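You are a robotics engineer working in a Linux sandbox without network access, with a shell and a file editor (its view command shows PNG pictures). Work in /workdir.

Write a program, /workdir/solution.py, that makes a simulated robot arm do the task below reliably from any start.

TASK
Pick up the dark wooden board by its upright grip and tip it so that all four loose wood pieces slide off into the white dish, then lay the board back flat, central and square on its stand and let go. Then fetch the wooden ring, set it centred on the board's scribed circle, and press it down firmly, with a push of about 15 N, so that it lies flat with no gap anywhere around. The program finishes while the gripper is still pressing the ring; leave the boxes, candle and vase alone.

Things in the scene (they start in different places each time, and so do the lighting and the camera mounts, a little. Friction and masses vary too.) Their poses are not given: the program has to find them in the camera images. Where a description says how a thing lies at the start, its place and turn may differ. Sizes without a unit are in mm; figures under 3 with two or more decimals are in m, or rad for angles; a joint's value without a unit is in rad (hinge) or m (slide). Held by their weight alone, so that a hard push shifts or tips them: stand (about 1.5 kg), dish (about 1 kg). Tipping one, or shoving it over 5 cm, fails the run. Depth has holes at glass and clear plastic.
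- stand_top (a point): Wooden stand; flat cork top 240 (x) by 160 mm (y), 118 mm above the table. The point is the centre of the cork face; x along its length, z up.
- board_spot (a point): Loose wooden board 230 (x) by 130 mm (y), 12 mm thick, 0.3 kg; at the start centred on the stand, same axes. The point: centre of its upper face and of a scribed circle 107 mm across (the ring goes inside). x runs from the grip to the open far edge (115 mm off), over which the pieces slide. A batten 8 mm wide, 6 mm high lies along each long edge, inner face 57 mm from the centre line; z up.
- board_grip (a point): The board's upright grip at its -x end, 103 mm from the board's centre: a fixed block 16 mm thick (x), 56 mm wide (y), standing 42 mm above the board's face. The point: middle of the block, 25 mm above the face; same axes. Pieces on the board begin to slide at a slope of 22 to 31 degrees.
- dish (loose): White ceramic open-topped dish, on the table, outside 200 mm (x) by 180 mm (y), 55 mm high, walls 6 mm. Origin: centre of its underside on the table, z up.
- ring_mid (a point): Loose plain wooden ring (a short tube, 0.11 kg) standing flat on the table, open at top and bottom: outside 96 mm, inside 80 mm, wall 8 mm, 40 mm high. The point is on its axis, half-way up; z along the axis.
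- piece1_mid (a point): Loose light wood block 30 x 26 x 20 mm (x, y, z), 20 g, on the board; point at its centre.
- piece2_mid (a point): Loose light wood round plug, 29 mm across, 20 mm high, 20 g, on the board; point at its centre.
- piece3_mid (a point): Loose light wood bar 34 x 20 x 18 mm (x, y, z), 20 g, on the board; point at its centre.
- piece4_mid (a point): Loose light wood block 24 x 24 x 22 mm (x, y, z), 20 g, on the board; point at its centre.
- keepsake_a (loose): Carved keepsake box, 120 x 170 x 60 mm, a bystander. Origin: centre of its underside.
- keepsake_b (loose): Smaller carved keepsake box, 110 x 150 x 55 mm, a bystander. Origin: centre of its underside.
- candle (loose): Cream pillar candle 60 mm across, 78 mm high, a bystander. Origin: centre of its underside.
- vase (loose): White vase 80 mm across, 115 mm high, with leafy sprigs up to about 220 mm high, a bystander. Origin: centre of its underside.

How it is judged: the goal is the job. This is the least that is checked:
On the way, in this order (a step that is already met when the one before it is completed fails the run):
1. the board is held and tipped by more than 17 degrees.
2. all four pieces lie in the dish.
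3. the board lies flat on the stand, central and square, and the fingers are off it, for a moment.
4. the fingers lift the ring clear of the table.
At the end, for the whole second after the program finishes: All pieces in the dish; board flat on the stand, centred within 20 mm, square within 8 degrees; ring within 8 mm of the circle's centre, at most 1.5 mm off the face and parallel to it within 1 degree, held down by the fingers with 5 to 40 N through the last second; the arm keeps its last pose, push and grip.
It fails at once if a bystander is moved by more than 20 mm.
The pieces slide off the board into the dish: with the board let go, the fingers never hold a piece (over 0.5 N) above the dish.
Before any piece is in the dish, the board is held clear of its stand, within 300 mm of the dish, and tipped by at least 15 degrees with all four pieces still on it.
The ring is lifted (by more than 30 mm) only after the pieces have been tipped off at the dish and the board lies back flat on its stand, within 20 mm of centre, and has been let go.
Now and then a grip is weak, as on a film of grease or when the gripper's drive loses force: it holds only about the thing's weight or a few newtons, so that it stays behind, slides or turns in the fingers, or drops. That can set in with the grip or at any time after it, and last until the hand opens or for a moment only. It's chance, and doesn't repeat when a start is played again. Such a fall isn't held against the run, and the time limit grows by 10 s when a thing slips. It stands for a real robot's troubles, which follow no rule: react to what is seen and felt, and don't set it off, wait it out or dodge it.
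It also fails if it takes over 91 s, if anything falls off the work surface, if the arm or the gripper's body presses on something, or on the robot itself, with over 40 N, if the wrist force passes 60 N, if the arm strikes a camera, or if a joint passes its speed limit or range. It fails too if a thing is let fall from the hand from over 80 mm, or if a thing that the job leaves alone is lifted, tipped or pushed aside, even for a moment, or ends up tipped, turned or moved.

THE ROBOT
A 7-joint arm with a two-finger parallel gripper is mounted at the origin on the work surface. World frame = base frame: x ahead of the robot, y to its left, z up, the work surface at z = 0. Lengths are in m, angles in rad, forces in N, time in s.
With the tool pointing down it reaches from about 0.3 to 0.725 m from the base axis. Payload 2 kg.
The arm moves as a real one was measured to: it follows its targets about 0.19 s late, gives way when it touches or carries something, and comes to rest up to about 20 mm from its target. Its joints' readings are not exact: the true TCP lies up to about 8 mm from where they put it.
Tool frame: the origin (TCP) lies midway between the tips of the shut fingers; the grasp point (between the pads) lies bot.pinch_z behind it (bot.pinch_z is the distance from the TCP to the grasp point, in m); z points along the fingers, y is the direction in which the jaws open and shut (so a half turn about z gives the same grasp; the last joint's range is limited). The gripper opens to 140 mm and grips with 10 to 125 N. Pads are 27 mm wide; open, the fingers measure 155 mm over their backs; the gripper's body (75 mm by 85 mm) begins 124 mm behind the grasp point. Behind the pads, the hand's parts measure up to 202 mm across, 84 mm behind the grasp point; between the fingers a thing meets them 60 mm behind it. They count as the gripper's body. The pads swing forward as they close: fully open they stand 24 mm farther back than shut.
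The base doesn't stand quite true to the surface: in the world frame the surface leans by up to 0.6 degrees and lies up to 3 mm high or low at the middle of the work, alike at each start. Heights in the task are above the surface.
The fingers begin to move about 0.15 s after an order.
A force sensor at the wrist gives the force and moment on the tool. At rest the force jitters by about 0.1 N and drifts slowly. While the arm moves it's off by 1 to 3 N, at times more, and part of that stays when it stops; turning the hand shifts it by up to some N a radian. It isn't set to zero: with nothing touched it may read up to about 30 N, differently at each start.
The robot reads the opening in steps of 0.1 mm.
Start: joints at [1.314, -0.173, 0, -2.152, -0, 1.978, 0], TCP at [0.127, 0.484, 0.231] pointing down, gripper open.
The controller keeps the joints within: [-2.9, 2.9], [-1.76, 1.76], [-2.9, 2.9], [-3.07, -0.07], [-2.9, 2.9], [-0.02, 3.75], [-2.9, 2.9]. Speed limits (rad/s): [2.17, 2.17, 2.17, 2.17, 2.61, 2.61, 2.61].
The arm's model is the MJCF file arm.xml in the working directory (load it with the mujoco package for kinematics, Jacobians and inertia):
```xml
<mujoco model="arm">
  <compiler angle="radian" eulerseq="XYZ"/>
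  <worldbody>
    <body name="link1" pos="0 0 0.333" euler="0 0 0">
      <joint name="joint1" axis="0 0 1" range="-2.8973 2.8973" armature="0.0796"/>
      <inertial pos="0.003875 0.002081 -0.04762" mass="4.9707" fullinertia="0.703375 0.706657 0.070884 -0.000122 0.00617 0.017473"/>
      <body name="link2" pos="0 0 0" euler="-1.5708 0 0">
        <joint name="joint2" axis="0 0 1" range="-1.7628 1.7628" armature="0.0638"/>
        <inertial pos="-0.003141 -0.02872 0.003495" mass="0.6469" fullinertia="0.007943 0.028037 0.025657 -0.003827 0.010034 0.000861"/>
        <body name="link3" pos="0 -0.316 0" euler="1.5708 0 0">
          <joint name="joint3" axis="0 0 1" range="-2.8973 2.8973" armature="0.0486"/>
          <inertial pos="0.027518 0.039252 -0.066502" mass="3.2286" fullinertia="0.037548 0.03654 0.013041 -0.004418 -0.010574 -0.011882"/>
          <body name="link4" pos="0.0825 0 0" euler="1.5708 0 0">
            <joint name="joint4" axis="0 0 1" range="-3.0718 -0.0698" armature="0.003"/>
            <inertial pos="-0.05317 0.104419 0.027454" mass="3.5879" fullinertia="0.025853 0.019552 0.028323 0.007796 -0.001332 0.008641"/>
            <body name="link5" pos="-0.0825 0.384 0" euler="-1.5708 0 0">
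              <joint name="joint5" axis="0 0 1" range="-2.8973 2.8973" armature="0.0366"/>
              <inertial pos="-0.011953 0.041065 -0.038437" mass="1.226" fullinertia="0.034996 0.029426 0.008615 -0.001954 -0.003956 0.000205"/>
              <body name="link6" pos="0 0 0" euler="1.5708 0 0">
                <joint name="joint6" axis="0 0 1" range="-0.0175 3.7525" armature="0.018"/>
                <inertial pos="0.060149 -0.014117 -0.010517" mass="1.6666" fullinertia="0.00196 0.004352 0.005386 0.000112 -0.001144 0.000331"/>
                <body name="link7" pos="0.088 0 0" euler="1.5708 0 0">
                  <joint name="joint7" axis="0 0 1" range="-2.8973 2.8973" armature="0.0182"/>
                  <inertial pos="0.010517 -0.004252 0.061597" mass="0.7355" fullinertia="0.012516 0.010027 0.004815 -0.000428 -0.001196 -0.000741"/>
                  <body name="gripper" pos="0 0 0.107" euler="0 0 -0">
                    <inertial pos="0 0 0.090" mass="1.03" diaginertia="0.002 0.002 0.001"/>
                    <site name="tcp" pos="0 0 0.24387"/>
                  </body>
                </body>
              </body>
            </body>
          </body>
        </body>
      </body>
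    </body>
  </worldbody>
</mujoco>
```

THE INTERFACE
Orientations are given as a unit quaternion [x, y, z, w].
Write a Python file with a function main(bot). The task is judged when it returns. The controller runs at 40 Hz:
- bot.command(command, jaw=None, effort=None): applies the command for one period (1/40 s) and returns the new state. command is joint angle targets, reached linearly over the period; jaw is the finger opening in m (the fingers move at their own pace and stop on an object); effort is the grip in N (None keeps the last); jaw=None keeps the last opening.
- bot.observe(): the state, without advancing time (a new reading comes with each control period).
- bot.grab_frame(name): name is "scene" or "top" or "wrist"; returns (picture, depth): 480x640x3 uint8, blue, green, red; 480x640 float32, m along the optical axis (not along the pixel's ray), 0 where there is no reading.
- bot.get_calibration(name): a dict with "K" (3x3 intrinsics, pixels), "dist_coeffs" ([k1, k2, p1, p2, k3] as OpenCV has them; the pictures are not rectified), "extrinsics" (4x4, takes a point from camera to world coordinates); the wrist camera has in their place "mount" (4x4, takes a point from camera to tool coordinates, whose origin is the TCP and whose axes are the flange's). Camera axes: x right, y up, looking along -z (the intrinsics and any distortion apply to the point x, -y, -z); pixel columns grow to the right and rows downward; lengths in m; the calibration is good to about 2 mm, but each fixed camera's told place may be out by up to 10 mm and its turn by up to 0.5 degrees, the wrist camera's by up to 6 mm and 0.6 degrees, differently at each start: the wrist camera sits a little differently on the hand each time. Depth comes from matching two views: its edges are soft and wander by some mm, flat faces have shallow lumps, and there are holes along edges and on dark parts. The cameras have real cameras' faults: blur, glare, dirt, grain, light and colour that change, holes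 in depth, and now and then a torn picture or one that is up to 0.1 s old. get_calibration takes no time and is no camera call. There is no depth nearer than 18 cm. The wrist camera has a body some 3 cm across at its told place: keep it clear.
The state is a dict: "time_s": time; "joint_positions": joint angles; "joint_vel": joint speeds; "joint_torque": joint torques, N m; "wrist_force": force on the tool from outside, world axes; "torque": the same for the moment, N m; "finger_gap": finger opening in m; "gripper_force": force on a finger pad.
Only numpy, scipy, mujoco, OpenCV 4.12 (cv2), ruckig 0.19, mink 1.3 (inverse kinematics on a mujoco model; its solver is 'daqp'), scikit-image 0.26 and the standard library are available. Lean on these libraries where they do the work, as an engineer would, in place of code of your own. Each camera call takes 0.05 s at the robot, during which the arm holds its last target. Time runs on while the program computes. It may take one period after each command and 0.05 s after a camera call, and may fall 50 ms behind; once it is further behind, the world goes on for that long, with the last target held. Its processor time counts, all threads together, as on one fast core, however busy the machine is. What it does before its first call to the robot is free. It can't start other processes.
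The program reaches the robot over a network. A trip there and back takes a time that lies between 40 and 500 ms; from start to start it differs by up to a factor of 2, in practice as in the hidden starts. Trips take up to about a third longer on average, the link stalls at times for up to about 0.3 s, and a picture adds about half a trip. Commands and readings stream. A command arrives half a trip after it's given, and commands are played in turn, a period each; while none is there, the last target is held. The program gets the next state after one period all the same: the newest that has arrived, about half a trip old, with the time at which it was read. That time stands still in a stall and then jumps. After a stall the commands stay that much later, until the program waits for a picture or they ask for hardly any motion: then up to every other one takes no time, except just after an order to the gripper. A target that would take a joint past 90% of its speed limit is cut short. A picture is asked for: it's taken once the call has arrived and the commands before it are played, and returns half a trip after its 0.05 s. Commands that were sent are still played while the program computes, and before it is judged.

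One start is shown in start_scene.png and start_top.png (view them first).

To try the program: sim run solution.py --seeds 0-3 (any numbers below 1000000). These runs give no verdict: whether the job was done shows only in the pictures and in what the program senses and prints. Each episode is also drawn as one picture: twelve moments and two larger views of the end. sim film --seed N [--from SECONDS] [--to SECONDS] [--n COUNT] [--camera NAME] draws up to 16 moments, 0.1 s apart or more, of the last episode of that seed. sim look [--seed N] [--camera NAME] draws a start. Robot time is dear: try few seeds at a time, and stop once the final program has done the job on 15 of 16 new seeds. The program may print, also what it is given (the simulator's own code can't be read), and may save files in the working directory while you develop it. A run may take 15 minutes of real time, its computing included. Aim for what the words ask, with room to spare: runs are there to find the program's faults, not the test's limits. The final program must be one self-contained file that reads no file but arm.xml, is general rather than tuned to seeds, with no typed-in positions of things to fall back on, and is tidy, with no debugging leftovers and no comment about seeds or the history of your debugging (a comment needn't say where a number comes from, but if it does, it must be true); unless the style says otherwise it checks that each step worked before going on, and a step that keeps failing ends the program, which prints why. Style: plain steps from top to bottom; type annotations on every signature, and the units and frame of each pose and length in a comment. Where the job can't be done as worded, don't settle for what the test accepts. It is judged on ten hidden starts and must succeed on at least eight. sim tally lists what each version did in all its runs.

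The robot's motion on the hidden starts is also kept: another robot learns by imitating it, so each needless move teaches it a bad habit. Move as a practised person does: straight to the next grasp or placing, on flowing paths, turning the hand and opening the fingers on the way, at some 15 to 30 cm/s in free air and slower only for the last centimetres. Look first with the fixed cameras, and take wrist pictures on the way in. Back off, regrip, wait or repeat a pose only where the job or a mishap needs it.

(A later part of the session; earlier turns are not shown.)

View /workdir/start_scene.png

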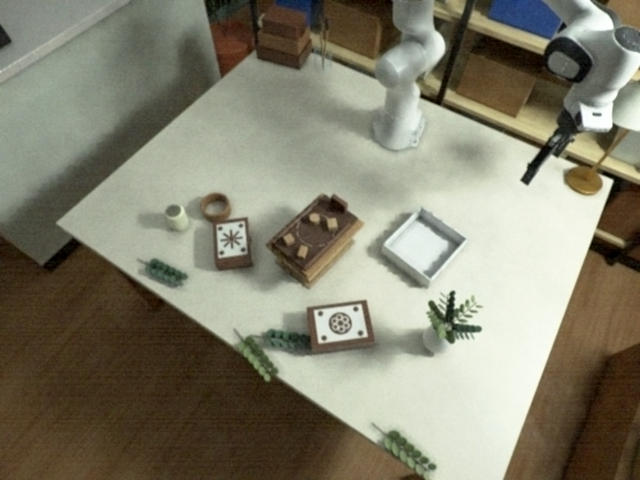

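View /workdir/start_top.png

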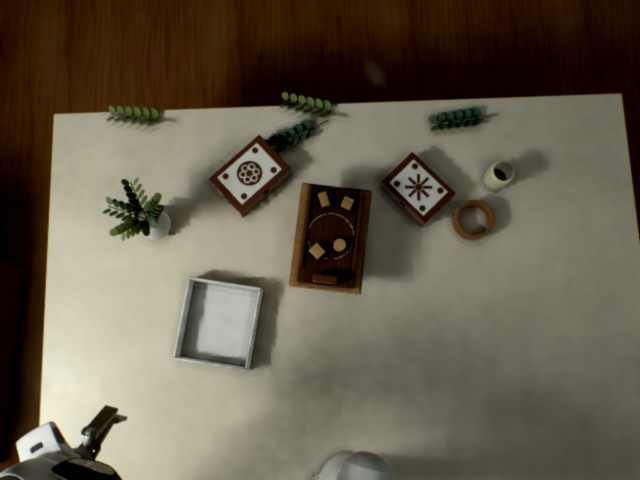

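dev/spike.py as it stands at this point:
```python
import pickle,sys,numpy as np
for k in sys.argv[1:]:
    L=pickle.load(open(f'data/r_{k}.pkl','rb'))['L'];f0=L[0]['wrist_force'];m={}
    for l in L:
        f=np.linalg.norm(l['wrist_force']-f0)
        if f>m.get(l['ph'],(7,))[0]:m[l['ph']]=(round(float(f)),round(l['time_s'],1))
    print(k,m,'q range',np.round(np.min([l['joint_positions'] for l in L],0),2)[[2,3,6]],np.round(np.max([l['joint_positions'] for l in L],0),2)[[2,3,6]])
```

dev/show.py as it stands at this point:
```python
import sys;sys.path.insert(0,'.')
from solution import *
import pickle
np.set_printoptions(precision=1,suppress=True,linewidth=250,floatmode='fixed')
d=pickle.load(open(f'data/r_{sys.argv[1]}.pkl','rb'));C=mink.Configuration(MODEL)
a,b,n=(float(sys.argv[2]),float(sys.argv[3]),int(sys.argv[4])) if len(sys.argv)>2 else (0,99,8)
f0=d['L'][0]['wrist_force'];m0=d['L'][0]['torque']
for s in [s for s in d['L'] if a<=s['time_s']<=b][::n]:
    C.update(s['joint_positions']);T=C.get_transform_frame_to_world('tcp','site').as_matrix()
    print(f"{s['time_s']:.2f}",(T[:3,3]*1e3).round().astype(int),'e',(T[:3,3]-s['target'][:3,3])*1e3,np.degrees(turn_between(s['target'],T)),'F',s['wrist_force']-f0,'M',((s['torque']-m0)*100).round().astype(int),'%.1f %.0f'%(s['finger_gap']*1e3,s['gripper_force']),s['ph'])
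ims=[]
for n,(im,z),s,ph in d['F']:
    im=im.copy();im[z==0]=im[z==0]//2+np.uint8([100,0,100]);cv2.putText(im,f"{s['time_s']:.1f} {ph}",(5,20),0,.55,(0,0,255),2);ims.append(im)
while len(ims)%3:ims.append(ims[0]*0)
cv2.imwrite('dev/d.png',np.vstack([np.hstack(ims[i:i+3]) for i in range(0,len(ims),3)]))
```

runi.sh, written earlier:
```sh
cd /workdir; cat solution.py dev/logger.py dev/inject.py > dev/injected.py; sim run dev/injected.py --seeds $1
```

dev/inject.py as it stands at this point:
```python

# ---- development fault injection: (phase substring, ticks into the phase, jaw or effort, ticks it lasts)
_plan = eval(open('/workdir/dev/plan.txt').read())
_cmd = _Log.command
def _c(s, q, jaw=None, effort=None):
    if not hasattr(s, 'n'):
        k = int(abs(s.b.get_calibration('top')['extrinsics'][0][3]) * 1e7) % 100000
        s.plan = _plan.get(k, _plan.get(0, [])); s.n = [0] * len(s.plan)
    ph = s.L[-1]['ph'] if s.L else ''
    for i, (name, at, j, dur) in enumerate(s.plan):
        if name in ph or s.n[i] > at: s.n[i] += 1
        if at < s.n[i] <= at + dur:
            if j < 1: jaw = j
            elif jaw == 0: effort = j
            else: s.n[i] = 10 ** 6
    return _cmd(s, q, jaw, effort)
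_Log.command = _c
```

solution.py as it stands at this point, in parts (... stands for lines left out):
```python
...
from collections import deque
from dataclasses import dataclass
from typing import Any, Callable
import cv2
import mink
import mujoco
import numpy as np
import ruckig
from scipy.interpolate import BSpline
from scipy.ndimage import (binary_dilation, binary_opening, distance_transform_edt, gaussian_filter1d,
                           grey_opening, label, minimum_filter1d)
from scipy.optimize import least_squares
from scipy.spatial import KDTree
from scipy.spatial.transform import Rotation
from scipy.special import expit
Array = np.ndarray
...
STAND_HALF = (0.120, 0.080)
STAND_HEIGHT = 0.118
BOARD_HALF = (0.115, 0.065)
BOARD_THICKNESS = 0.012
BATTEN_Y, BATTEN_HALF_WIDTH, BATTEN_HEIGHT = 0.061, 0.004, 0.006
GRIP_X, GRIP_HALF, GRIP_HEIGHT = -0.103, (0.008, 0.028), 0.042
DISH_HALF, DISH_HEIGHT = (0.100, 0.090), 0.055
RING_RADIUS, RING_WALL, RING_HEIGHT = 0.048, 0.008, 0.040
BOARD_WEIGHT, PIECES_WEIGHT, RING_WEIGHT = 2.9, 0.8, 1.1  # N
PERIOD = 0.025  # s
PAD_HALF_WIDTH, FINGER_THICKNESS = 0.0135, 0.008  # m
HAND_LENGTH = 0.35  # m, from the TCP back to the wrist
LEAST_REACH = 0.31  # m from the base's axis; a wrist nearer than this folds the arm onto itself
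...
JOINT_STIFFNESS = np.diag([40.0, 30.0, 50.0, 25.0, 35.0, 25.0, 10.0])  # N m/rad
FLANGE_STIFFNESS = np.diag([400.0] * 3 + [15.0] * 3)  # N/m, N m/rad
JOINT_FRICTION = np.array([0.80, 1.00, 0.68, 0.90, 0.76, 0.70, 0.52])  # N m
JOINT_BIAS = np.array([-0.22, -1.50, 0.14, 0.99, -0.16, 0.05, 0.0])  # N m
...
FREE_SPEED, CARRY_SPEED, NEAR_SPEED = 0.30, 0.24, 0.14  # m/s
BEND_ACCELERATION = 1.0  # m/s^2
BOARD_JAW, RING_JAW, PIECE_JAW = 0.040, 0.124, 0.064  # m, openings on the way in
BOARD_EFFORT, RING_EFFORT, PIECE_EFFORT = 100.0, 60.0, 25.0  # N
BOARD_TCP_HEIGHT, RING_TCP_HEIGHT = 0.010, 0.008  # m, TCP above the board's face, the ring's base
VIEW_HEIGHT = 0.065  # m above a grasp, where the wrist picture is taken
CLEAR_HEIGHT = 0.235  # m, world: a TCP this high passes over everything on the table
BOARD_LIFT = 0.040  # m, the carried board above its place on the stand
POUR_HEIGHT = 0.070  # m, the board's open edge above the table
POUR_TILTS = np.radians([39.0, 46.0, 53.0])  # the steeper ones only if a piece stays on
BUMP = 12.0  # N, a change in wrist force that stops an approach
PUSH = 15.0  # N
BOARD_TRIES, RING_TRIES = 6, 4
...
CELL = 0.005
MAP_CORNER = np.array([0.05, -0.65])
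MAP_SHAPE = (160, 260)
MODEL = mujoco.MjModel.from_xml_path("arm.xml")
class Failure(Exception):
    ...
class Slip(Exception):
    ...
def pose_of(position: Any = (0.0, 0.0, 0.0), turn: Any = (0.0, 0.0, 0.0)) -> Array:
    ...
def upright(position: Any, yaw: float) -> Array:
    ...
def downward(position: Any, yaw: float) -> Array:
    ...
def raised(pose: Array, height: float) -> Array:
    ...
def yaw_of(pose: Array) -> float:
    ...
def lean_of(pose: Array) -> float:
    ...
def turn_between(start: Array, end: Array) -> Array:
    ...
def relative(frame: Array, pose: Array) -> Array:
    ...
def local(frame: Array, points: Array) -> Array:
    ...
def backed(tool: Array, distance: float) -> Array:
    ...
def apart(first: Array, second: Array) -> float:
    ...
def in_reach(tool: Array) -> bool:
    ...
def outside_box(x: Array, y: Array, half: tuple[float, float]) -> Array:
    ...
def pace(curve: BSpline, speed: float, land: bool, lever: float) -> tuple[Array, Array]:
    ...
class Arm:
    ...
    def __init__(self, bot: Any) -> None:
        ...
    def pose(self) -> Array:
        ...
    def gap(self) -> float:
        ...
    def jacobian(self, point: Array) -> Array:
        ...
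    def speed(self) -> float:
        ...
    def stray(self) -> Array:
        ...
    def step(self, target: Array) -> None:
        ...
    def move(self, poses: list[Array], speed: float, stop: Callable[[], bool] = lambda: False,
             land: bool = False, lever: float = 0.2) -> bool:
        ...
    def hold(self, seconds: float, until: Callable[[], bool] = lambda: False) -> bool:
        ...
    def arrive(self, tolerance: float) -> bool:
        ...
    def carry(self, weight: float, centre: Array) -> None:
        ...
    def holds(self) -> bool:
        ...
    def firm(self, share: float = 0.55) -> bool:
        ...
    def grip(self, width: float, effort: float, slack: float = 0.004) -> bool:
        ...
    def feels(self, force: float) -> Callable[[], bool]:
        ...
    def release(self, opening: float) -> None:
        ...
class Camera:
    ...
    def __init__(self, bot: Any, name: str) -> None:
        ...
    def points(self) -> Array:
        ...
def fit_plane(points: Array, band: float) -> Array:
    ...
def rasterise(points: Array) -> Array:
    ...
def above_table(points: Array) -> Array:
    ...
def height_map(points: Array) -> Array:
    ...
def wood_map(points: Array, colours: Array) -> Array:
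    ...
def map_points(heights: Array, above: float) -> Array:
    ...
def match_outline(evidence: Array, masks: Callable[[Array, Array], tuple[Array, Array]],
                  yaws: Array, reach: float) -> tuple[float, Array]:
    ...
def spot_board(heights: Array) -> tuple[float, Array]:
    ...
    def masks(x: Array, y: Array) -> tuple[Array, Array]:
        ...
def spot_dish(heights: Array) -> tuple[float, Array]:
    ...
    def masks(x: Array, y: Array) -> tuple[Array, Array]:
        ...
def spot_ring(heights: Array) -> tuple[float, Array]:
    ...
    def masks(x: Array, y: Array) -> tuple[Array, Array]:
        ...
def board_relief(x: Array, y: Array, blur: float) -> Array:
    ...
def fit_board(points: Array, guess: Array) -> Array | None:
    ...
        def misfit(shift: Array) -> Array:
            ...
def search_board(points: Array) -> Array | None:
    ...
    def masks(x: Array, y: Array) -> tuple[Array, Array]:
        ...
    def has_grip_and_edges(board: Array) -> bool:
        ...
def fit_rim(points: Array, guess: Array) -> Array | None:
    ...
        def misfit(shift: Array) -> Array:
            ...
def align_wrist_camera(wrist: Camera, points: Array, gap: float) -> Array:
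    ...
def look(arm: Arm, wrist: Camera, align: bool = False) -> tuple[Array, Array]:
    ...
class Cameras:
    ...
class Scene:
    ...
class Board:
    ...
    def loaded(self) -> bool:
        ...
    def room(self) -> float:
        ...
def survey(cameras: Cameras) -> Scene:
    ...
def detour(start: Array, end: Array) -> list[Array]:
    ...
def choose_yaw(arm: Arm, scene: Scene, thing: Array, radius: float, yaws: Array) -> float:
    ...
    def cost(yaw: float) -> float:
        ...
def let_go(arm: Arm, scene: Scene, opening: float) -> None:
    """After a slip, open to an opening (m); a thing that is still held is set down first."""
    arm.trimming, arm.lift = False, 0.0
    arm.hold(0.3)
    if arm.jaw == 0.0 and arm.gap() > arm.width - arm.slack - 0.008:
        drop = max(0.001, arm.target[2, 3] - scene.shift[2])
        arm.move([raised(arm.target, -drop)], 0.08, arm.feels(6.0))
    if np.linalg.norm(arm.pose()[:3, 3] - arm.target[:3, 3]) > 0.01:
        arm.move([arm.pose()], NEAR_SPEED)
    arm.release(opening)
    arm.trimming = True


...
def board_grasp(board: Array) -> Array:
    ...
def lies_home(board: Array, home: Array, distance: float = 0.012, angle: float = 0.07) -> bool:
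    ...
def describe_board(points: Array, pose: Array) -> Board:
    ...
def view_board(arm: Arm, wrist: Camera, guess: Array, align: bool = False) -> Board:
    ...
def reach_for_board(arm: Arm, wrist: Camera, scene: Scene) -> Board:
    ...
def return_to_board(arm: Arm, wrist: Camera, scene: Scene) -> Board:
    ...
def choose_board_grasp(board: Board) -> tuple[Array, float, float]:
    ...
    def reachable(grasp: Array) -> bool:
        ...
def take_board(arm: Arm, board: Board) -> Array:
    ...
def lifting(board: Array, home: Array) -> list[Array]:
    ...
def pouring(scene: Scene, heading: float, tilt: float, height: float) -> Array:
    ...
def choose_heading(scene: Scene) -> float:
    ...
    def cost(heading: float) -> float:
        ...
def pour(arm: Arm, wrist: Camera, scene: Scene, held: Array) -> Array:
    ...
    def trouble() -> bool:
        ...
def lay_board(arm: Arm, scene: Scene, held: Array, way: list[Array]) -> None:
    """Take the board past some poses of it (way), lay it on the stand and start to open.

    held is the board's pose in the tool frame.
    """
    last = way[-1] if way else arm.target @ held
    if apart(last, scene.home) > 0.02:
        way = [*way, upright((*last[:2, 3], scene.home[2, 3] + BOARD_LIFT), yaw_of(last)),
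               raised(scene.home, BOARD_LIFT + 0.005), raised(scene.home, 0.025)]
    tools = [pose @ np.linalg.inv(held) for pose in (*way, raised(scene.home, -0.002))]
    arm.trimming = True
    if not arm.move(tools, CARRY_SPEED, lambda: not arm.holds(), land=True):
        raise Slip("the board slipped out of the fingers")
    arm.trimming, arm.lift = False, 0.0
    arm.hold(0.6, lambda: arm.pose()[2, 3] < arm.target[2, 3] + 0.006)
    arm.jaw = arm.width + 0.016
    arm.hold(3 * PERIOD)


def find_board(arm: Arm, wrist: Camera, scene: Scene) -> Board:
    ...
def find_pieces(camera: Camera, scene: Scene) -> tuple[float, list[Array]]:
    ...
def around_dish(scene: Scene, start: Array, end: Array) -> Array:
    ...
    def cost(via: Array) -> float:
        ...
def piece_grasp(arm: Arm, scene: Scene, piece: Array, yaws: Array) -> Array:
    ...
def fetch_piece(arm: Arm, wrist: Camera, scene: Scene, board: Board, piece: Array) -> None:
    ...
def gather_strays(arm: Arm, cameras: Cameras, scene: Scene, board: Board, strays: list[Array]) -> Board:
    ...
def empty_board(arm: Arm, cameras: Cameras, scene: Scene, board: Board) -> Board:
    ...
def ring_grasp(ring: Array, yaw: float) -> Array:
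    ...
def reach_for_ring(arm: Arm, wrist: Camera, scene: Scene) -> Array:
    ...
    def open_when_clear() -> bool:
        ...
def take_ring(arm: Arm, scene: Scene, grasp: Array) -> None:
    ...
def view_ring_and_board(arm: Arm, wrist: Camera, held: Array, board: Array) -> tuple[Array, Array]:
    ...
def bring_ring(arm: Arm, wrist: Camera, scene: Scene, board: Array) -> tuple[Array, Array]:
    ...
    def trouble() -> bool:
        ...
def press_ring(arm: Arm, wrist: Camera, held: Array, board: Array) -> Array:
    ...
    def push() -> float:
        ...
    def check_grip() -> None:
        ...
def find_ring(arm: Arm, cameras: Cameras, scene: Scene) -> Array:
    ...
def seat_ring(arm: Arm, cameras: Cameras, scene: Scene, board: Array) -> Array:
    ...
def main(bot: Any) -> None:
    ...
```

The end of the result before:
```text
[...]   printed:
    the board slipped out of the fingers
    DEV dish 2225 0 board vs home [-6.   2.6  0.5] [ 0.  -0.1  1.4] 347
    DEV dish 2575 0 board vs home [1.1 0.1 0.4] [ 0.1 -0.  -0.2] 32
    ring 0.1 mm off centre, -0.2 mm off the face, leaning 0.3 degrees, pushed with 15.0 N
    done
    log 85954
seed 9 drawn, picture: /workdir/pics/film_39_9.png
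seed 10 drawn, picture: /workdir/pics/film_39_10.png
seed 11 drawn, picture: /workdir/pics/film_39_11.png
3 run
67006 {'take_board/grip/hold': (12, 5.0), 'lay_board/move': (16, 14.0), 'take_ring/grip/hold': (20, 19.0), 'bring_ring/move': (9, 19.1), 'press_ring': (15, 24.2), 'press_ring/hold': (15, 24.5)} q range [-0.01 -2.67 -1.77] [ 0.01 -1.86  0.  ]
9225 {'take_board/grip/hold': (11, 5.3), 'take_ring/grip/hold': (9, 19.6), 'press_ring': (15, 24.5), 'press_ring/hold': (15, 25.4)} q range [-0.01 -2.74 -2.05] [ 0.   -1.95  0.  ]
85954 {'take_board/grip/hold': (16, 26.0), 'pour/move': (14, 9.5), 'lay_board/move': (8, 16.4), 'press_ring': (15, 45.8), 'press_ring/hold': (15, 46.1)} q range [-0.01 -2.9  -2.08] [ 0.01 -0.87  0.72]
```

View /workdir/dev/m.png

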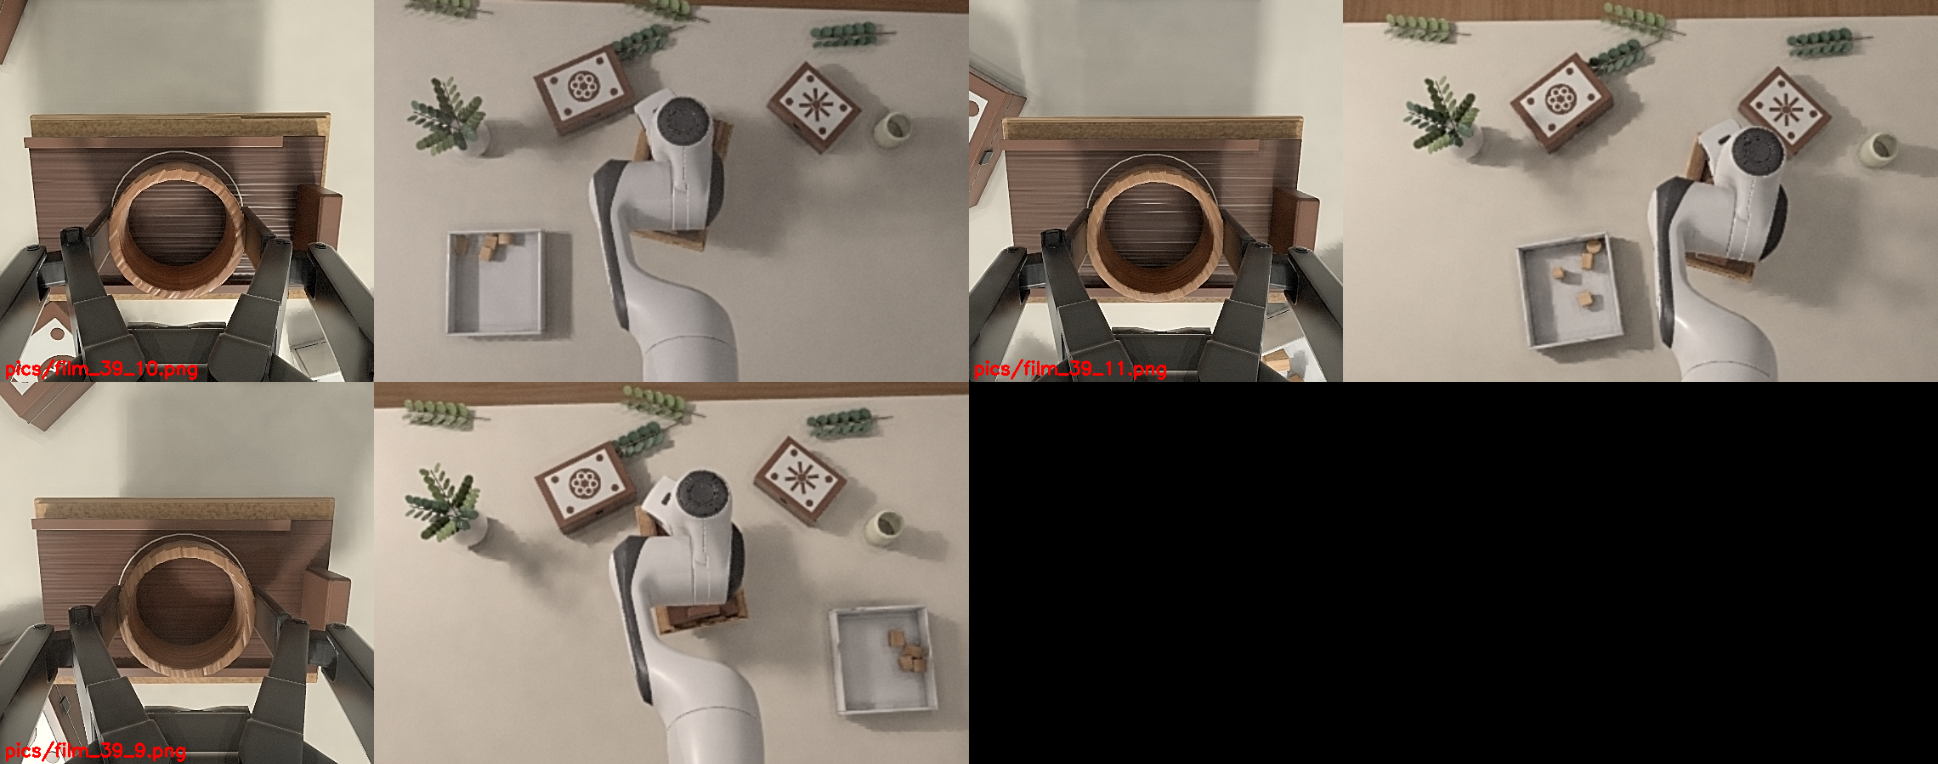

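```bash
cd /workdir; python - <<'E'
s=open('solution.py').read()
def R(a,b):
    global s
    assert s.count(a)==1,(a,s.count(a));s=s.replace(a,b)
R("""    arm.trimming, arm.lift = False, 0.0
    arm.hold(0.3)
    if arm.jaw == 0.0 and""","""    carrying = arm.lift > 0.0
    arm.trimming, arm.lift = False, 0.0
    arm.hold(0.3)
    if carrying and""")
R("a thing that is still held is set down first","a thing still held aloft is set down first")
open('solution.py','w').write(s)
s=open('dev/inject.py').read()
R("elif jaw == 0: effort = j","elif jaw == 0: weak = j")
R("    ph = s.L","    weak = None\n    ph = s.L")
R("    return _cmd(s, q, jaw, effort)","    st = _cmd(s, q, jaw, effort)\n    return st if weak is None else dict(st, gripper_force=weak)")
open('dev/inject.py','w').write(s)
import cv2,numpy as np,pickle
im=cv2.imread('pics/film_39_10.png')[675:][240:345,745:850]
d=pickle.load(open('data/r_9225.pkl','rb'));t=[f for f in d['F'] if f[0]=='top'][-1][1][0][255:367,125:237]
cv2.imwrite('dev/z.png',np.hstack([cv2.resize(i,(700,700),interpolation=cv2.INTER_CUBIC) for i in (im,t)]))
E
bash dev/runi.sh 9-10; python dev/spike.py 67006 9225; python dev/show.py 67006 4.5 9 4
```

View /workdir/dev/z.png

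```text
seed 9: ran (39.35 s, 0.31 s of it while the program computed)
  peaks (forces smoothed over 0.04 s; joint_speed as a share of its limit): {'wrist_N': 14.86, 'joint_speed': 0.45}
  printed:
    the grip on the board is weak
    DEV dish 50 0 board vs home [-0.5  2.9 -1.1] [0.1 0.1 0.2] 1305
    DEV dish 4175 0 board vs home [ 0.7  0.5 -0.6] [ 0.1  0.  -0.2] 14
    the grip on the ring is weak or lost
    the grip on the ring is weak or lost
    ring 1.2 mm off centre, -0.4 mm off the face, leaning 0.2 degrees, pushed with 15.2 N
    done
    log 67006
seed 10: ran (39.35 s, 0.26 s of it while the program computed)
  peaks (forces smoothed over 0.04 s; joint_speed as a share of its limit): {'wrist_N': 15.67, 'joint_speed': 0.49}
  printed:
    the grip on the board is weak
    DEV dish 100 0 board vs home [ 1.4  1.5 -1.1] [0.  0.1 0.4] 1289
    DEV dish 4000 0 board vs home [ 0.8  0.4 -0.6] [ 0.   0.1 -0.1] 29
    the grip on the ring does not bear the push
    ring 0.6 mm off centre, -0.3 mm off the face, leaning 0.2 degrees, pushed with 16.3 N
    done
    log 9225
seed 9 drawn, picture: /workdir/pics/film_41_9.png
seed 10 drawn, picture: /workdir/pics/film_41_10.png
2 run
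67006 {'take_board/grip/hold': (13, 5.0), 'lay_board/move': (23, 6.2), 'take_ring/grip/hold': (22, 26.9), 'find_ring/let_go/move': (12, 22.7), 'press_ring': (15, 37.7), 'press_ring/hold': (15, 37.9)} q range [-0.01 -2.67 -1.77] [ 0.   -1.86  0.  ]
9225 {'take_ring/grip/hold': (9, 25.1), 'find_ring/let_go/hold': (14, 30.2), 'press_ring': (16, 37.6), 'press_ring/hold': (16, 37.9)} q range [-0.01 -2.74 -2.04] [ 0.   -1.95  0.  ]
4.51 [484 -14 146] e [ 0.9 -0.2  2.9] [ 0.1  0.1 -0.0] F [-0.1  0.9 -0.5] M [ 2 -1 -3] 37.2 0 take_board/move
4.60 [484 -14 144] e [ 0.7 -0.2  0.6] [ 0.1  0.1 -0.0] F [-0.1  0.6 -0.3] M [ 1  2 -4] 37.2 0 take_board/grip
4.70 [484 -14 143] e [ 0.6 -0.2  0.0] [ 0.1  0.1 -0.0] F [-0.1  0.4 -0.0] M [ 2  2 -3] 37.2 0 take_board/grip
4.81 [484 -14 143] e [ 0.6 -0.2  0.0] [ 0.1  0.1 -0.0] F [0.0 0.5 0.2] M [ 3  0 -2] 37.2 0 take_board/grip/hold
4.91 [484 -14 143] e [ 0.6 -0.3  0.0] [ 0.1  0.1 -0.0] F [0.0 0.6 0.2] M [ 3  0 -3] 25.7 0 take_board/grip/hold
5.01 [484 -14 143] e [ 0.9 -0.2  0.2] [ 0.1  0.1 -0.0] F [-2.8  0.8 10.3] M [16 73  4] 14.0 54 take_board/grip/hold
5.09 [484 -14 144] e [ 1.2 -0.2  0.4] [ 0.1  0.0 -0.0] F [-0.1  0.8  1.0] M [15  2 -1] 12.4 98 pour/move
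5.19 [484 -14 144] e [ 1.2 -0.2 -1.7] [ 0.1  0.0 -0.0] F [-0.4  0.7  1.8] M [11 13  1] 12.4 98 pour/move
5.28 [484 -14 144] e [ 1.3 -0.2 -7.9] [ 0.1 -0.0 -0.0] F [-1.3  0.7 -1.2] M [ 8 35 -1] 12.4 98 pour/move
5.41 [485 -14 144] e [  1.7  -0.2 -10.2] [ 0.1 -0.1 -0.0] F [ 0.7  0.5 -4.0] M [ 8 13 -1] 12.4 98 pour/move
5.51 [484 -14 149] e [ 0.7 -0.2 -5.4] [ 0.0  0.1 -0.0] F [-0.6  0.8 -3.5] M [-5 40 -3] 12.4 98 lay_board/move
5.61 [484 -14 155] e [ 0.6 -0.3  1.3] [ 0.0  0.0 -0.0] F [ 0.1  0.5 -2.3] M [-3 31 -3] 12.4 98 lay_board/move
5.71 [484 -14 156] e [ 0.7 -0.2  5.3] [ 0.0 -0.1 -0.0] F [-0.1  0.4 -3.1] M [-2 36 -3] 12.4 98 lay_board/move
5.80 [484 -14 156] e [ 0.7 -0.2  8.9] [ 0.0 -0.1  0.0] F [ 0.0  0.6 -3.2] M [-2 34 -4] 12.4 98 lay_board/move
5.90 [484 -14 155] e [ 0.6 -0.2 10.7] [ 0.0 -0.1  0.0] F [ 0.1  0.8 -2.8] M [-2 32 -3] 12.4 98 lay_board/move
6.01 [483 -14 150] e [ 0.0 -0.1  8.0] [ 0.1 -0.1  0.0] F [ 0.3  0.7 -3.5] M [-2 36 -3] 12.4 98 lay_board/move
6.09 [482 -14 146] e [-0.6 -0.0  4.7] [ 0.1 -0.0  0.0] F [ 0.4  0.5 -3.6] M [-4 37 -1] 12.4 98 lay_board/move
6.21 [483 -14 144] e [0.1 0.0 2.7] [ 0.1 -0.2  0.0] F [-0.1  0.6 -2.7] M [ 0 25  0] 12.4 98 lay_board/move
6.51 [483 -14 143] e [-0.0  0.1  2.1] [ 0.1 -0.1  0.1] F [0.9 0.9 0.1] M [ 5 -6 -2] 18.3 0 release/hold
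6.79 [482 -14 141] e [-1.4 -0.1 -0.7] [0.0 0.2 0.1] F [-0.1  0.6 -0.1] M [ 3  1 -3] 32.0 0 take_board/move
6.92 [482 -14 141] e [-1.1 -0.9 -1.1] [-0.0  0.1 -0.0] F [-0.0  0.5 -0.0] M [ 1  0 -4] 32.0 0 take_board/move
7.02 [482 -14 141] e [-0.7 -1.9 -1.5] [-0.1  0.1 -0.1] F [-0.0  0.5  0.0] M [ 1  0 -4] 32.0 0 take_board/move
7.12 [482 -13 141] e [-0.5 -1.8 -1.7] [-0.1  0.1 -0.1] F [-0.0  0.3 -0.1] M [ 2  1 -3] 32.0 0 take_board/move
7.19 [482 -13 141] e [-0.5 -1.3 -1.7] [-0.1  0.1 -0.0] F [ 0.2  0.3 -0.1] M [ 3  0 -4] 32.0 0 take_board/grip
7.32 [482 -12 141] e [-0.5 -0.8 -1.7] [-0.1  0.1  0.0] F [-0.0  0.6 -0.2] M [ 3  0 -4] 32.0 0 take_board/grip
7.42 [482 -12 141] e [-0.5 -0.8 -1.7] [-0.1  0.1  0.0] F [ 0.1  0.4 -0.0] M [ 3  2 -3] 32.0 0 take_board/grip/hold
7.51 [482 -12 141] e [-0.5 -0.8 -1.7] [-0.1  0.1  0.0] F [4.5 0.7 0.6] M [  15 -111  -11] 16.8 0 take_board/grip/hold
7.59 [482 -12 141] e [-0.4 -0.8 -1.1] [-0.1  0.1  0.0] F [ 0.8  0.7 -1.0] M [  6 -26 -12] 12.7 98 pour/move
7.70 [482 -12 141] e [-0.6 -0.8 -2.3] [-0.1  0.1  0.0] F [ 0.8  0.4 -1.8] M [  3 -31  -7] 12.7 98 pour/move
7.82 [482 -12 141] e [-0.5 -0.8 -8.0] [-0.1  0.1  0.0] F [ 0.0  0.6 -2.4] M [-1  4 -7] 12.7 98 pour/move
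7.91 [482 -12 143] e [ -0.2  -0.8 -17.2] [-0.2 -0.1  0.0] F [-0.0  0.6 -4.5] M [-1 30 -4] 12.7 97 pour/move
8.00 [481 -12 147] e [ -0.8  -0.8 -24.6] [-0.4  0.1  0.0] F [-0.3  0.8 -5.2] M [-3 40 -4] 12.7 97 pour/move
8.12 [482 -12 160] e [  0.6   0.5 -19.9] [-0.5  0.2  0.5] F [-0.4  0.7 -3.8] M [-5 35 -3] 12.7 97 pour/move
8.20 [482 -11 171] e [  4.9   3.9 -10.7] [-0.4  0.1  2.2] F [ 0.8 -0.1 -3.5] M [-4 32 -4] 12.7 98 pour/move
8.32 [483 -10 183] e [10.2  8.0 -0.4] [-0.1 -0.2  4.3] F [ 0.7  1.2 -1.0] M [16 11  2] 12.7 98 pour/move
8.42 [480 -13 185] e [12.8  8.7  0.7] [-0.1 -0.1  5.3] F [ 0.2  1.0 -3.7] M [ 1 29  0] 12.7 98 pour/move
8.49 [476 -17 184] e [14.5  9.4 -0.1] [-0.1 -0.0  6.2] F [-0.1  0.5 -3.1] M [-3 34 -2] 12.7 97 pour/move
8.62 [469 -22 184] e [13.3  7.5 -0.8] [-0.1  0.1  5.6] F [-0.2  0.6 -3.6] M [-5 37  0] 12.7 97 pour/move
8.72 [464 -26 185] e [13.4  7.2 -0.8] [-0.1  0.2  5.6] F [-0.1  0.8 -3.3] M [-5 34 -2] 12.7 97 pour/move
8.81 [459 -30 185] e [14.0  7.6 -0.6] [-0.1  0.2  5.9] F [ 0.3  0.4 -3.5] M [-2 36  0] 12.7 97 pour/move
8.92 [453 -34 186] e [13.6  7.3 -0.1] [-0.1  0.2  5.7] F [ 0.4  0.5 -3.3] M [ 1 36 -1] 12.7 97 pour/move
```

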